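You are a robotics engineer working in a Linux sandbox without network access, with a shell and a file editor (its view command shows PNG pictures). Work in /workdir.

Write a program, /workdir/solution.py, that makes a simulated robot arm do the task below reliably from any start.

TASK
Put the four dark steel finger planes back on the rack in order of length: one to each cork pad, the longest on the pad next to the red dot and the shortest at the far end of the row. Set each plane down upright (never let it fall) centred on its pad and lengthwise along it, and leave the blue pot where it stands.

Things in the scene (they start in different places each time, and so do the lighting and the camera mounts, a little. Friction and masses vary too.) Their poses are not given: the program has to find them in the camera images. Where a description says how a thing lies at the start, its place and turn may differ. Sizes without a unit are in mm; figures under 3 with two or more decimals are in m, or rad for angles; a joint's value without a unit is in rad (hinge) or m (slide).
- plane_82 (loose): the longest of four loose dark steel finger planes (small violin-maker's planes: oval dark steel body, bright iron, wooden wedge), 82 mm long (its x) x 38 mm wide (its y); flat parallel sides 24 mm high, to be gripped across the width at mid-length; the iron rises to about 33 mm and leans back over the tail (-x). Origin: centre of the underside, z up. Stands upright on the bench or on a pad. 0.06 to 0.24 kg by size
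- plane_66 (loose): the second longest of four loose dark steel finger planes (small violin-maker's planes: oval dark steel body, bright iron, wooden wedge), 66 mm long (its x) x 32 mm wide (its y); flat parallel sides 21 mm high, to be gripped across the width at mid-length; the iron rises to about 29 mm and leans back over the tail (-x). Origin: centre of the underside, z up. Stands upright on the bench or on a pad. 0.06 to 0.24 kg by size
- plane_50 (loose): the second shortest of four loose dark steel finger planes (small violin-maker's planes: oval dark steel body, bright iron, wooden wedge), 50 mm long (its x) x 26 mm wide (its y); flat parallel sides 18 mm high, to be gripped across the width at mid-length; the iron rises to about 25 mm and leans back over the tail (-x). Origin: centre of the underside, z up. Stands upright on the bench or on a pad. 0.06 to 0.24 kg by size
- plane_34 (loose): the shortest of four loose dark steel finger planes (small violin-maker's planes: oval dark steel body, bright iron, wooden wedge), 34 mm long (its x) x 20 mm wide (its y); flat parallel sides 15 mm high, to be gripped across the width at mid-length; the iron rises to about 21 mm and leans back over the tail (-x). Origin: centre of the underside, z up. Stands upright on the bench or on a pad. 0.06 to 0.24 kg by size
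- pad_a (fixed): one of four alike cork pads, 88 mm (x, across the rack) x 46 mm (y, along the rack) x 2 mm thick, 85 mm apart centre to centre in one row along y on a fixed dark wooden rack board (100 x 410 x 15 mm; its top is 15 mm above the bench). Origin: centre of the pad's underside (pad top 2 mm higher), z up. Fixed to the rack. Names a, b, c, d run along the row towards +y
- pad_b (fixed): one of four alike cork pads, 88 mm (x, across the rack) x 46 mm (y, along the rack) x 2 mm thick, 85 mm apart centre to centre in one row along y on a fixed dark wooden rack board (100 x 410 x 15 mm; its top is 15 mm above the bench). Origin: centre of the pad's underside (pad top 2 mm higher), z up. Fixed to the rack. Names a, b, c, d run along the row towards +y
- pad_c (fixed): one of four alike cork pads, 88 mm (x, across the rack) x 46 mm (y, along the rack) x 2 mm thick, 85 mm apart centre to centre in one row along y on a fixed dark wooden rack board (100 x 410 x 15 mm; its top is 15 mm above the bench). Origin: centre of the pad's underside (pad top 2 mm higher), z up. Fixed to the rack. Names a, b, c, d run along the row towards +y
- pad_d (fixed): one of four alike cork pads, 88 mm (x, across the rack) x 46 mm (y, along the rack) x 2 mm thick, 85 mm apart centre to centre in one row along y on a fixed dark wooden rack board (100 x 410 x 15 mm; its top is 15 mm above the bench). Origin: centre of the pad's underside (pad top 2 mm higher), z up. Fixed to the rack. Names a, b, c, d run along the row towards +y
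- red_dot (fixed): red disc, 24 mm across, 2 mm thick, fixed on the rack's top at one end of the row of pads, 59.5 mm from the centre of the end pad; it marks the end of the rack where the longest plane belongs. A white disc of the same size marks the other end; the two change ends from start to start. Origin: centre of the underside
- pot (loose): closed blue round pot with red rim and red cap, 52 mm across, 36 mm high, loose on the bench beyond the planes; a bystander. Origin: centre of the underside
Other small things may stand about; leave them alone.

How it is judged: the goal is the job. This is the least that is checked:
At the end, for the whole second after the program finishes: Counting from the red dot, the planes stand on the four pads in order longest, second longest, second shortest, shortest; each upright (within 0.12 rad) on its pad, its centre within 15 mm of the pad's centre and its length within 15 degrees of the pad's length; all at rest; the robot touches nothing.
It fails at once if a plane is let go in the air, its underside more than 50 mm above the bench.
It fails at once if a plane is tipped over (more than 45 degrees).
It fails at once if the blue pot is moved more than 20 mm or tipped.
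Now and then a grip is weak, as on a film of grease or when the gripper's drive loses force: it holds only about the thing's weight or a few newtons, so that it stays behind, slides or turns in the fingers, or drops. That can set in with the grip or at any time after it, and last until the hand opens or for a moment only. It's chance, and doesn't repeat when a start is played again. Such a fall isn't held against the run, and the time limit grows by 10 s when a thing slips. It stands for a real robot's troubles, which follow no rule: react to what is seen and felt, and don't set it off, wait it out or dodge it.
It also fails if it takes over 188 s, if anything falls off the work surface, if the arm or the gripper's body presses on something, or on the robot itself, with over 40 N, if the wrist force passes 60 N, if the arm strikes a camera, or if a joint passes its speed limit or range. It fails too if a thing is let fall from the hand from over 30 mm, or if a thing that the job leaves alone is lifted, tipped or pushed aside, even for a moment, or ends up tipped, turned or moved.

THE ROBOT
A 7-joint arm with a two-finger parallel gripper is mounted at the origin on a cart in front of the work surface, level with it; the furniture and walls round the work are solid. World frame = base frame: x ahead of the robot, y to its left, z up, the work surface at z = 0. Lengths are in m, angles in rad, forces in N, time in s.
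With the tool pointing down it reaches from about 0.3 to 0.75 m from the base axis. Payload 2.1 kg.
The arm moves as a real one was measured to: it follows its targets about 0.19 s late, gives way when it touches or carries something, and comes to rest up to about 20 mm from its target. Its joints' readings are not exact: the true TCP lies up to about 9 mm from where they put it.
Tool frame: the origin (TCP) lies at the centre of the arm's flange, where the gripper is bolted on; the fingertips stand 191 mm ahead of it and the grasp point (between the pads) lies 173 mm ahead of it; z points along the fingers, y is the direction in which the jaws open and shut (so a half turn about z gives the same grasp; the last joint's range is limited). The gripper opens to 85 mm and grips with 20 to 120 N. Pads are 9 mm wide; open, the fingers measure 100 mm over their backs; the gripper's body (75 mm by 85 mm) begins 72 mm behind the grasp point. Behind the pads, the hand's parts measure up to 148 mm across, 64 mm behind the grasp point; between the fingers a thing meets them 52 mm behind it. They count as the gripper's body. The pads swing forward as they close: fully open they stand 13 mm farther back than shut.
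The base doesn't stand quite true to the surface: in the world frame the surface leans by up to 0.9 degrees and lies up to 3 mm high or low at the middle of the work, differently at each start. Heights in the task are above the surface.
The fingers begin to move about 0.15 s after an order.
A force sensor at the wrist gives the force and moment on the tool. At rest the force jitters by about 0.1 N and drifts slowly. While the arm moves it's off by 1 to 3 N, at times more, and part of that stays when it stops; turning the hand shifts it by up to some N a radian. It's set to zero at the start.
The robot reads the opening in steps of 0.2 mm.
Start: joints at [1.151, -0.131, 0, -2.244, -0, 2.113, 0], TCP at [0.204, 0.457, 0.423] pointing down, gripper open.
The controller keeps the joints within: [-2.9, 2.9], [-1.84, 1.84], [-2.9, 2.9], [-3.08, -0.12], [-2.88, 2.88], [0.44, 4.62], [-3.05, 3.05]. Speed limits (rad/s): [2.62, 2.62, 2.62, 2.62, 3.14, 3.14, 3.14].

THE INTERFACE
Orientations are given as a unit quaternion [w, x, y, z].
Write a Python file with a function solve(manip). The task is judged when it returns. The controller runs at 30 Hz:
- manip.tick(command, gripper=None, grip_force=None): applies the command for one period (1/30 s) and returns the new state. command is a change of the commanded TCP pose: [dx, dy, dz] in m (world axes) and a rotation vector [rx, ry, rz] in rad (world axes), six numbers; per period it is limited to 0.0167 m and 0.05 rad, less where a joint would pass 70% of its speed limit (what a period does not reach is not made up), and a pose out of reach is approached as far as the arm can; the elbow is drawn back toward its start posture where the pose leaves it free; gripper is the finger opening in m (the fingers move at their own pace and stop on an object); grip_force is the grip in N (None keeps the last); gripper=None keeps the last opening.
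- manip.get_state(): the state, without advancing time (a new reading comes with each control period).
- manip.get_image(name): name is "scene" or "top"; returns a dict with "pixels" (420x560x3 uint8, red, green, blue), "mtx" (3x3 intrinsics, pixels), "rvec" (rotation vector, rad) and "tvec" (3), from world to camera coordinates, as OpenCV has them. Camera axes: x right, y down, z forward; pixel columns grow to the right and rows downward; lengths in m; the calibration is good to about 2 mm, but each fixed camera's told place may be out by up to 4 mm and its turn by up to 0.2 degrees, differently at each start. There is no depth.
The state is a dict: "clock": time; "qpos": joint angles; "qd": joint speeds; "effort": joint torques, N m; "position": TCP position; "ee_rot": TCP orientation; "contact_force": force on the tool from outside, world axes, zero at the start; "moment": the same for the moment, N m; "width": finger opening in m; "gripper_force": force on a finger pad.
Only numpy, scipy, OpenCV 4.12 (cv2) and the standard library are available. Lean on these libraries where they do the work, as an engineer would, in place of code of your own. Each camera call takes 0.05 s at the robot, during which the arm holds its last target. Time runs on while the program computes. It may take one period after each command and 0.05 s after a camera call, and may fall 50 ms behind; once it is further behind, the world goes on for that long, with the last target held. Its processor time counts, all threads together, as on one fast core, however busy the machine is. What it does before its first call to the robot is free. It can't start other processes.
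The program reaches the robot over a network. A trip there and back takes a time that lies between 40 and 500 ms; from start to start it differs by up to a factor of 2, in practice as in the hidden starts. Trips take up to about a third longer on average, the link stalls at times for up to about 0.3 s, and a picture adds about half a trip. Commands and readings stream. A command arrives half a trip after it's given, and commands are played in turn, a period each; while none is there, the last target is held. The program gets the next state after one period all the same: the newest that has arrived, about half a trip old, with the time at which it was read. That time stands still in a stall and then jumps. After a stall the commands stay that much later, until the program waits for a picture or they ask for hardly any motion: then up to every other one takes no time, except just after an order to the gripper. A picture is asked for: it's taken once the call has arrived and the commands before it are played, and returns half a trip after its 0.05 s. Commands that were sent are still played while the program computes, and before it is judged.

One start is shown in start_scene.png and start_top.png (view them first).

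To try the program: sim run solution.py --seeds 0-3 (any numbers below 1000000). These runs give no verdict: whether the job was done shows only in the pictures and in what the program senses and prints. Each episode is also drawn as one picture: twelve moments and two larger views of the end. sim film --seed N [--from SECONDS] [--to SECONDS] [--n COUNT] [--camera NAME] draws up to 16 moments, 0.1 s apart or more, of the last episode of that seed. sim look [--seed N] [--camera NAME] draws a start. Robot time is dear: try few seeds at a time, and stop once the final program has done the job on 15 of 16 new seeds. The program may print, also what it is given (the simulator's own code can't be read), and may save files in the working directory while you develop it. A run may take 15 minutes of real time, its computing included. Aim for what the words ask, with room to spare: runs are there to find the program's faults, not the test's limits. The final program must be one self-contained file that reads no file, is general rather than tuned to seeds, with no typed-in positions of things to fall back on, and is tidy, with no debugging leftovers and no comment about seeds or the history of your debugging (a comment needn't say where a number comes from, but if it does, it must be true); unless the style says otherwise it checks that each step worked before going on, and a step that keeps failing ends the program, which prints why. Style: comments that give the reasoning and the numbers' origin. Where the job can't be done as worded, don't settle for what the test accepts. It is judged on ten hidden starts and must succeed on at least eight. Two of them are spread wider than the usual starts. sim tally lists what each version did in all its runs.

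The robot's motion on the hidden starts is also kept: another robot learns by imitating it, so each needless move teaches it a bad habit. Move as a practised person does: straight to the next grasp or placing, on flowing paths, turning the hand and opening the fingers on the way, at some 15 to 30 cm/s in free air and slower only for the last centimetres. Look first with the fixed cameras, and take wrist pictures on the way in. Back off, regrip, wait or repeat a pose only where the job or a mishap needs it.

View /workdir/start_scene.png

View /workdir/start_top.png

```bash
cd /workdir; ls -la; sim --help; nproc; python3 -c "import sys,numpy,scipy,cv2;print(sys.version,numpy.__version__,scipy.__version__,cv2.__version__)"
```

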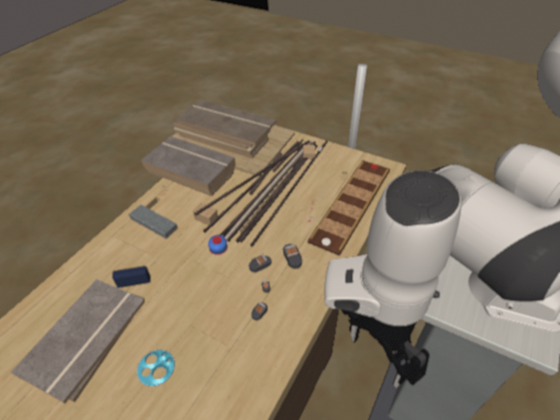

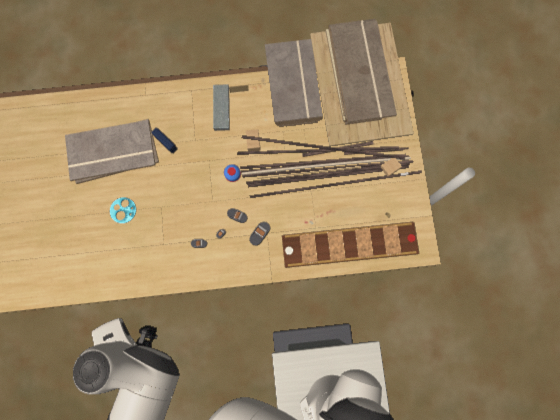

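```text
total 608
drwxr-xr-x  3 agent agent   4096 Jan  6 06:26 .
drwxr-xr-x 23 root  root    4096 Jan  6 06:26 ..
drwxr-xr-x  2 agent agent   4096 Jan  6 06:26 pics
-rw-r--r--  1 agent agent 273793 Jan  1  1970 start_scene.png
-rw-r--r--  1 agent agent 332201 Jan  1  1970 start_top.png
usage: sim [-h] {run,look,film,tally} ...

positional arguments:
  {run,look,film,tally}

options:
  -h, --help            show this help message and exit
4
3.13.15 (main, Aug  5 2026, 12:25:43) [GCC 15.3.0] 2.3.5 1.16.1 4.12.0
```

```bash
cd /workdir; for c in run look film tally; do sim $c --help; done; ls pics; for s in 0 1 2 3 4 5; do sim look --seed $s --camera top; done; ls pics
```

```text
usage: sim run [-h] [--seeds SEEDS] [--film] program

positional arguments:
  program

options:
  -h, --help     show this help message and exit
  --seeds SEEDS
  --film
usage: sim look [-h] [--seed SEED] [--camera CAMERA]

options:
  -h, --help       show this help message and exit
  --seed SEED
  --camera CAMERA
usage: sim film [-h] [--seed SEED] [--from START] [--to STOP] [--n N]
                [--camera CAMERA]

options:
  -h, --help       show this help message and exit
  --seed SEED
  --from START
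  --to STOP
  --n N
  --camera CAMERA
usage: sim tally [-h] [program]

positional arguments:
  program

options:
  -h, --help  show this help message and exit
picture: /workdir/pics/look_1.png
picture: /workdir/pics/look_2.png
picture: /workdir/pics/look_3.png
picture: /workdir/pics/look_4.png
picture: /workdir/pics/look_5.png
picture: /workdir/pics/look_6.png
look_1.png
look_2.png
look_3.png
look_4.png
look_5.png
look_6.png
```

```bash
cd /workdir; python3 -c "
import cv2,numpy as np
im=[cv2.imread(f'pics/look_{i}.png') for i in range(1,7)]
print(im[0].shape)
cv2.imwrite('m.png',np.vstack([np.hstack(im[:3]),np.hstack(im[3:])]))"
```

View /workdir/m.png

```text
(420, 560, 3)
```

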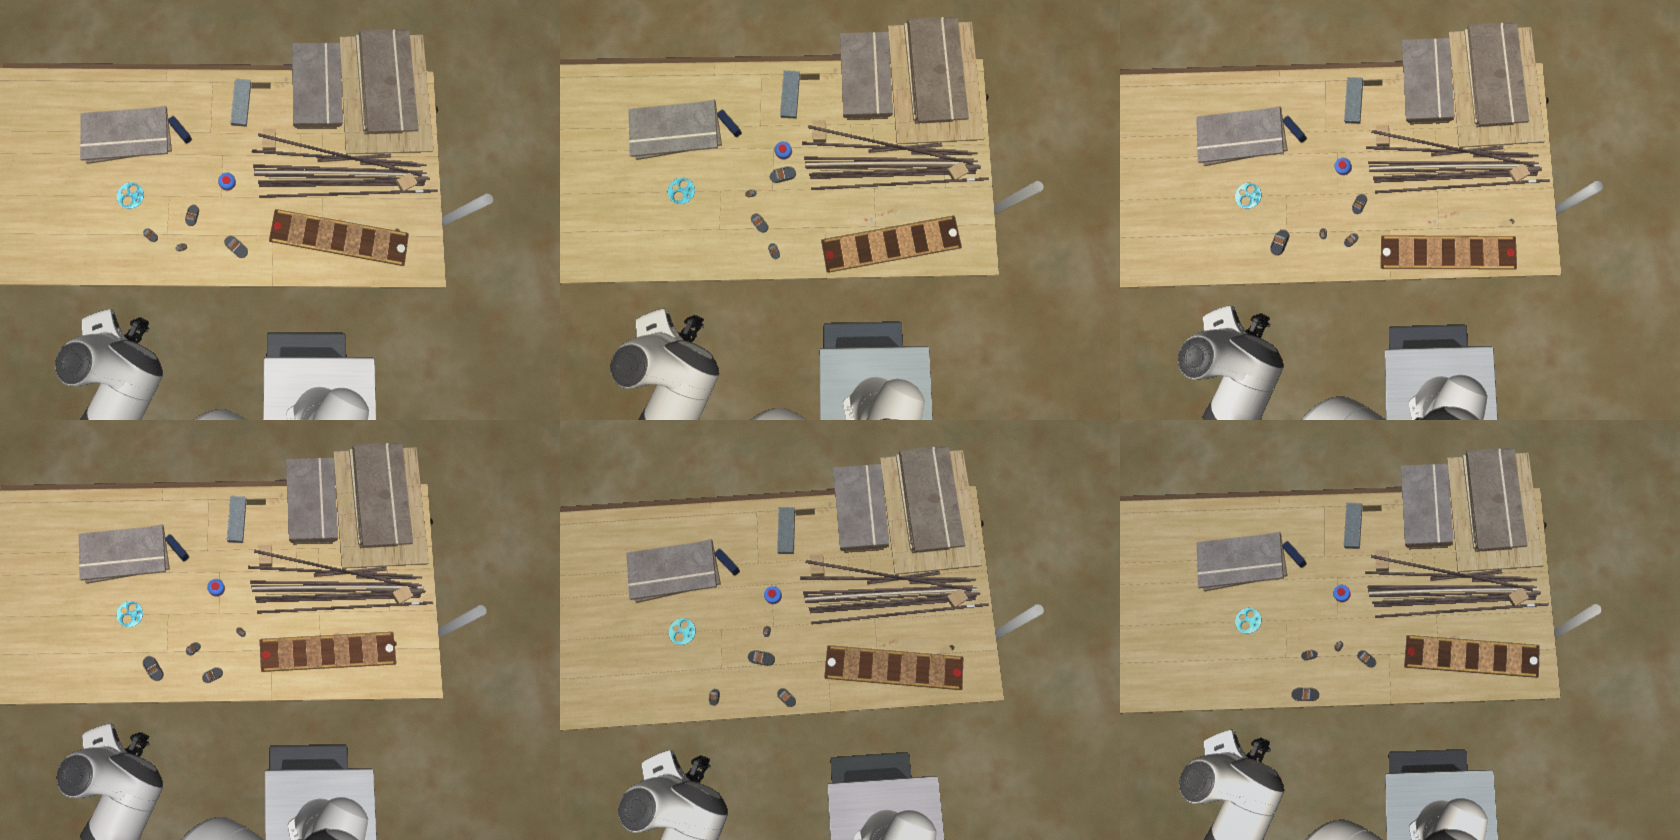

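```bash
cd /workdir; mkdir -p data; cat > cap.py <<'E'
import pickle,time,os,numpy as np
def solve(manip):
    s=manip.get_state()
    d={'s':s}
    for n in ('top','scene'):
        d[n]=manip.get_image(n)
        print(n,manip.get_state()['clock'])
    d['top2']=manip.get_image('top')
    import hashlib
    k=hashlib.md5(np.asarray(d['top']['tvec']).tobytes()).hexdigest()[:6]
    pickle.dump(d,open(f'/workdir/data/cap_{k}.pkl','wb'))
    print(k)
    np.set_printoptions(precision=4,suppress=True)
    print(s)
    for n in ('top','scene'): print({k:v for k,v in d[n].items() if k!='pixels'})
E
time sim run cap.py --seeds 0-1; ls data pics
```

```text
seed 0: ran (2.83 s)
  peaks (forces smoothed over 0.04 s; joint_speed as a share of its limit): {'wrist_N': 0.03, 'joint_speed': 0.0}
  printed:
    top 0.3417
    scene 0.825
    7e1f0c
    {'clock': 0.0, 'qpos': array([ 1.151 , -0.1284,  0.0001, -2.2449, -0.    ,  2.1126,  0.0001]), 'qd': array([-0.0009, -0.0002, -0.0005,  0.0003,  0.0005,  0.0016,  0.0004]), 'effort': array([ -0.1028, -27.1182,  -0.2269,  23.4458,   0.6781,   2.4854,
            -0.0149]), 'position': array([0.2038, 0.4566, 0.4208]), 'ee_rot': array([ 0.0011,  0.8389,  0.5442, -0.0016]), 'contact_force': array([0., 0., 0.]), 'moment': array([-0.0019, -0.0012, -0.0029]), 'gripper_force': 0.0, 'width': 0.085466}
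    {'mtx': array([[482.4993,   0.    , 284.4482],
           [  0.    , 482.4993, 203.7231],
           [  0.    ,   0.    ,   1.    ]]), 'rvec': array([ 2.1182, -2.111 ,  0.2034]), 'tvec': array([0.0998, 0.594 , 1.3644])}
    {'mtx': array([[404.4998,   0.    , 279.4894],
           [  0.    , 404.4998, 216.7489],
           [  0.    ,   0.    ,   1.    ]]), 'rvec': array([ 0.6868, -2.6562,  1.0423]), 'tvec': array([0.5281, 0.1782, 1.0022])}
seed 1: ran (2.77 s)
  peaks (forces smoothed over 0.04 s; joint_speed as a share of its limit): {'wrist_N': 0.04, 'joint_speed': 0.0}
  printed:
    top 0.3333
    scene 0.825
    397212
    {'clock': 0.0, 'qpos': array([ 1.151 , -0.1283,  0.    , -2.2449,  0.    ,  2.1127, -0.    ]), 'qd': array([-0.0007, -0.0001,  0.0008,  0.0007,  0.0004,  0.0011,  0.0005]), 'effort': array([ -0.3051, -26.7609,  -0.4532,  23.5595,   0.6844,   2.5164,
            -0.0156]), 'position': array([0.2038, 0.4566, 0.4208]), 'ee_rot': array([ 0.001 ,  0.8389,  0.5443, -0.0016]), 'contact_force': array([0., 0., 0.]), 'moment': array([ 0.0029, -0.0065,  0.0019]), 'gripper_force': 0.0, 'width': 0.085466}
    {'mtx': array([[482.4993,   0.    , 284.4482],
           [  0.    , 482.4993, 203.7231],
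           [  0.    ,   0.    ,   1.    ]]), 'rvec': array([ 2.1192, -2.1591,  0.1819]), 'tvec': array([0.0936, 0.5635, 1.3798])}
    {'mtx': array([[404.4998,   0.    , 279.4894],
           [  0.    , 404.4998, 216.7489],
           [  0.    ,   0.    ,   1.    ]]), 'rvec': array([ 0.7747, -2.6385,  1.0459]), 'tvec': array([0.5678, 0.2031, 1.0001])}
2 run
data:
cap_397212.pkl
cap_7e1f0c.pkl

pics:
look_1.png
look_2.png
look_3.png
look_4.png
look_5.png
look_6.png

real	0m10.745s
user	0m0.031s
sys	0m0.032s
```

```bash
cd /workdir; sed -i '/print(s)/d;/for n in (.top.,.scene.): print/d' cap.py; sim run cap.py --seeds 2-13 | grep -v peaks | tr '\n' ' '; ls -tr data
cat > v.py <<'E'
import pickle,cv2,numpy as np,glob
d=pickle.load(open('data/cap_7e1f0c.pkl','rb'))
def ortho(im,z,x0=.25,x1=.75,y0=-.4,y1=.55,res=.0006):
    X,Y=np.meshgrid(np.arange(x1,x0,-res),np.arange(y1,y0,-res),indexing='ij')
    R=cv2.Rodrigues(np.array(im['rvec']))[0];P=np.stack([X,Y,0*X+z],-1)@R.T+im['tvec'];P=P@im['mtx'].T
    return cv2.remap(im['pixels'][...,::-1],(P[...,0]/P[...,2]).astype('f'),(P[...,1]/P[...,2]).astype('f'),cv2.INTER_CUBIC)
for n in ('top','scene'):
    R=cv2.Rodrigues(np.array(d[n]['rvec']))[0];print(n,-R.T@d[n]['tvec'])
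print(np.std(d['top']['pixels'].astype(float)-d['top2']['pixels']))
cv2.imwrite('m.png',np.vstack([ortho(d['top'],.015),ortho(d['scene'],.015)]))
E
python3 v.py
```

View /workdir/m.png

```text
seed 2: ran (2.33 s)   printed:     top 0.275     scene 0.5917     7e69ce seed 3: ran (2.39 s)   printed:     top 0.25     scene 0.65     bb28bf seed 4: ran (2.68 s)   printed:     top 0.35     scene 0.8167     1641ff seed 5: ran (2.79 s)   printed:     top 0.4417     scene 0.9083     6376fc seed 6: ran (2.14 s)   printed:     top 0.175     scene 0.4833     b0f5c0 seed 7: ran (2.35 s)   printed:     top 0.25     scene 0.625     b015c7 seed 8: ran (2.68 s)   printed:     top 0.35     scene 0.8417     a0a7d5 seed 9: ran (2.51 s)   printed:     top 0.3     scene 0.7     1766ad seed 10: ran (2.81 s)   printed:     top 0.325     scene 0.7833     370c70 seed 11: ran (2.49 s)   printed:     top 0.2917     scene 0.7     5bf9f3 seed 12: ran (2.77 s)   printed:     top 0.3     scene 0.8083     4c5515 seed 13: ran (2.75 s)   printed:     top 0.3333     scene 0.8333     ab38de 12 run cap_7e1f0c.pkl
cap_397212.pkl
cap_1641ff.pkl
cap_bb28bf.pkl
cap_6376fc.pkl
cap_7e69ce.pkl
cap_b015c7.pkl
cap_a0a7d5.pkl
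cap_b0f5c0.pkl
cap_1766ad.pkl
cap_5bf9f3.pkl
cap_4c5515.pkl
cap_370c70.pkl
cap_ab38de.pkl
top [0.31373815 0.09254364 1.4551738 ]
scene [0.17034285 0.73462178 0.86390537]
1.9332415817892923
```

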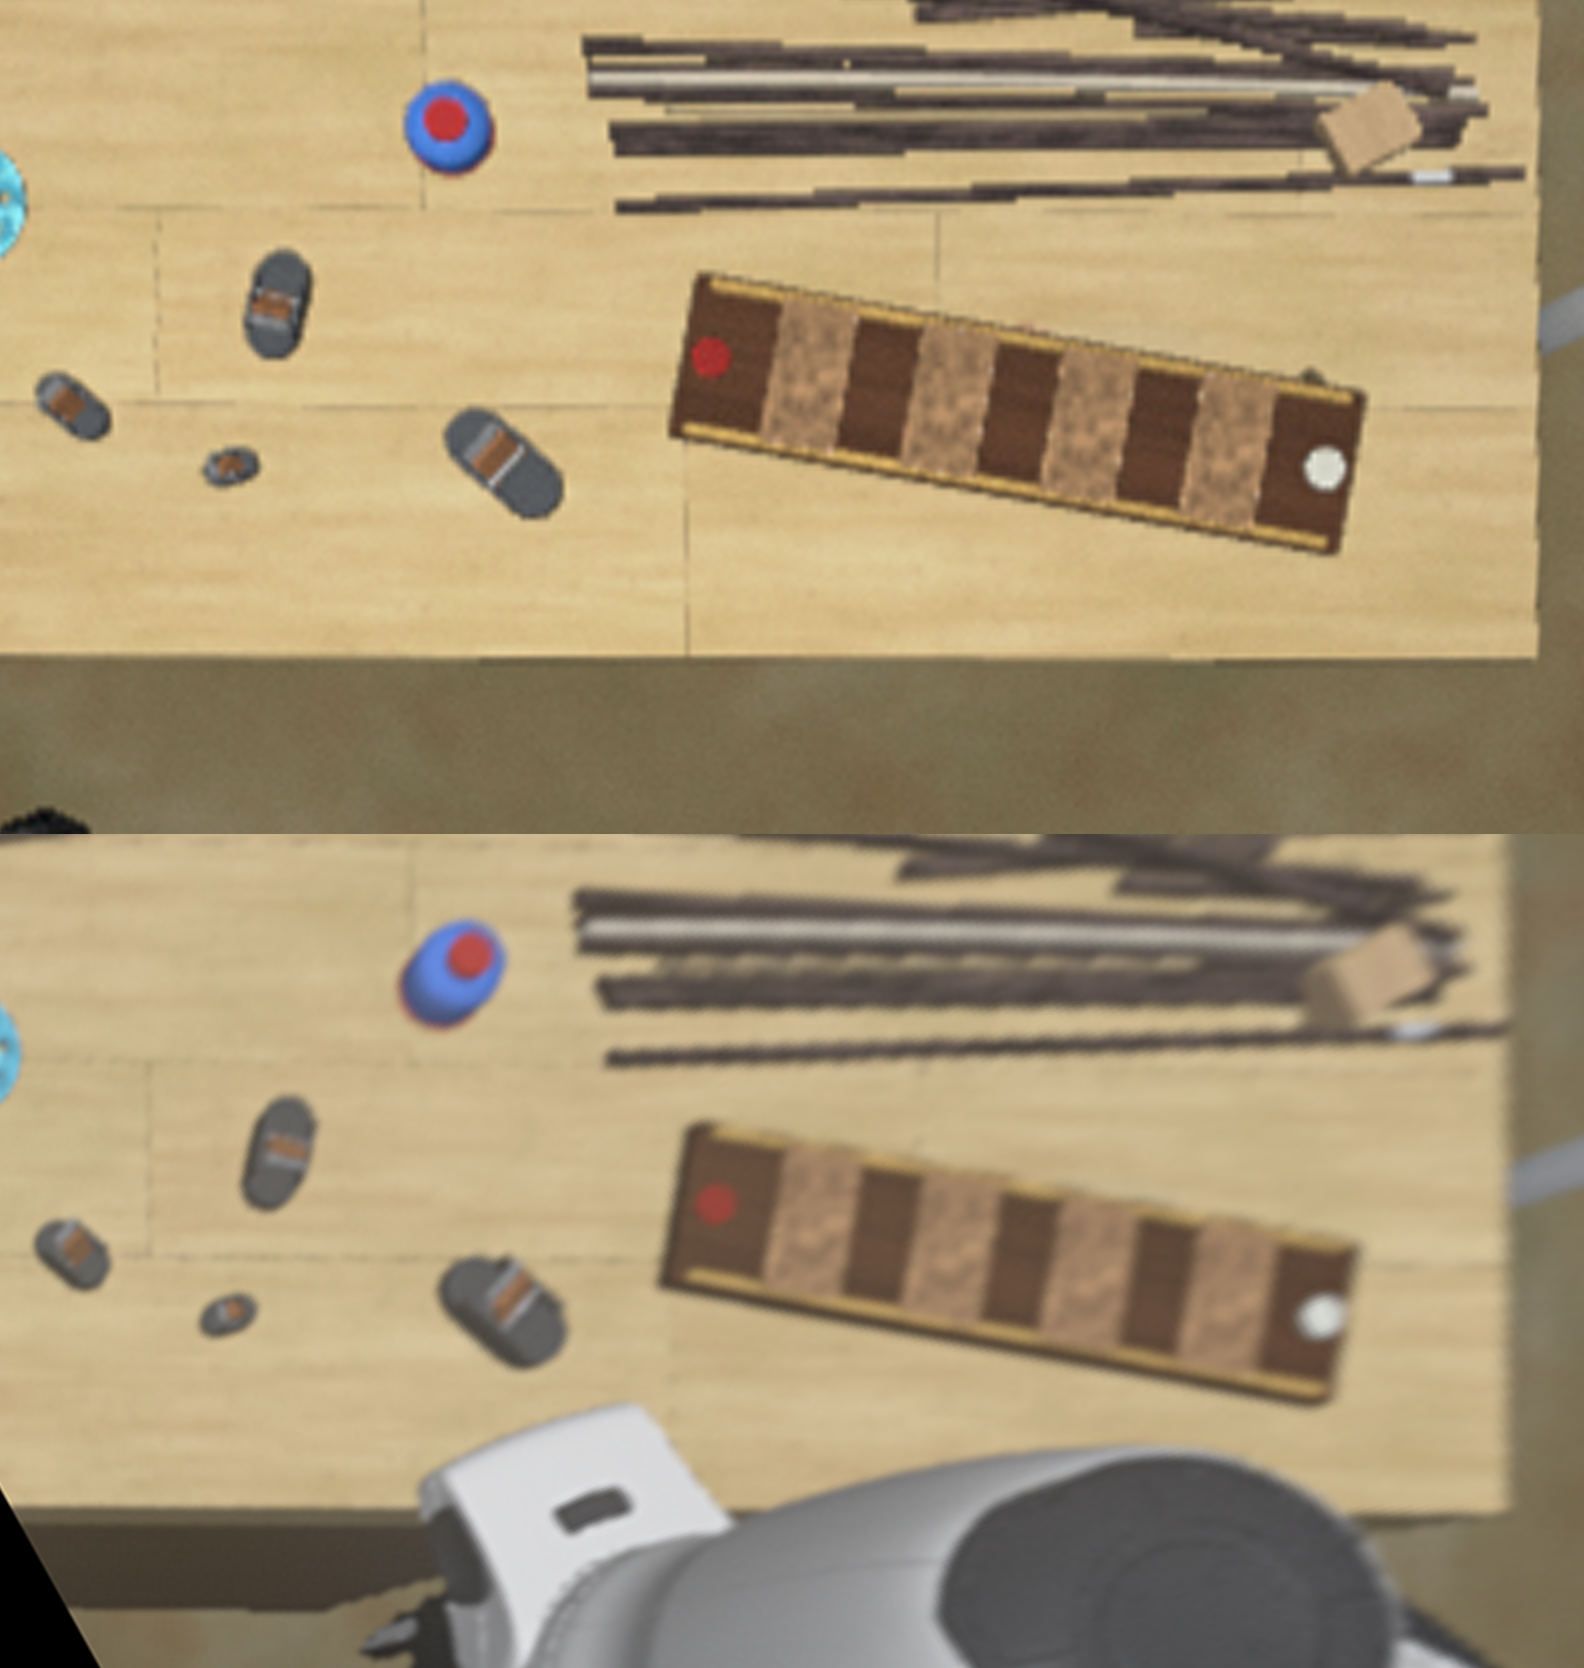

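```bash
cd /workdir; rm pics/*; for s in $(seq 100 139); do sim look --seed $s --camera top >/dev/null; done; python3 -c "
import cv2,numpy as np,glob,os
f=sorted(glob.glob('pics/look*'),key=os.path.getmtime)
im=[cv2.imread(x)[110:310,80:460] for x in f]
cv2.imwrite('m.png',np.vstack([np.hstack(im[i:i+5]) for i in range(0,40,5)]))"; mkdir -p looks; mv pics/look* looks/
```

View /workdir/m.png

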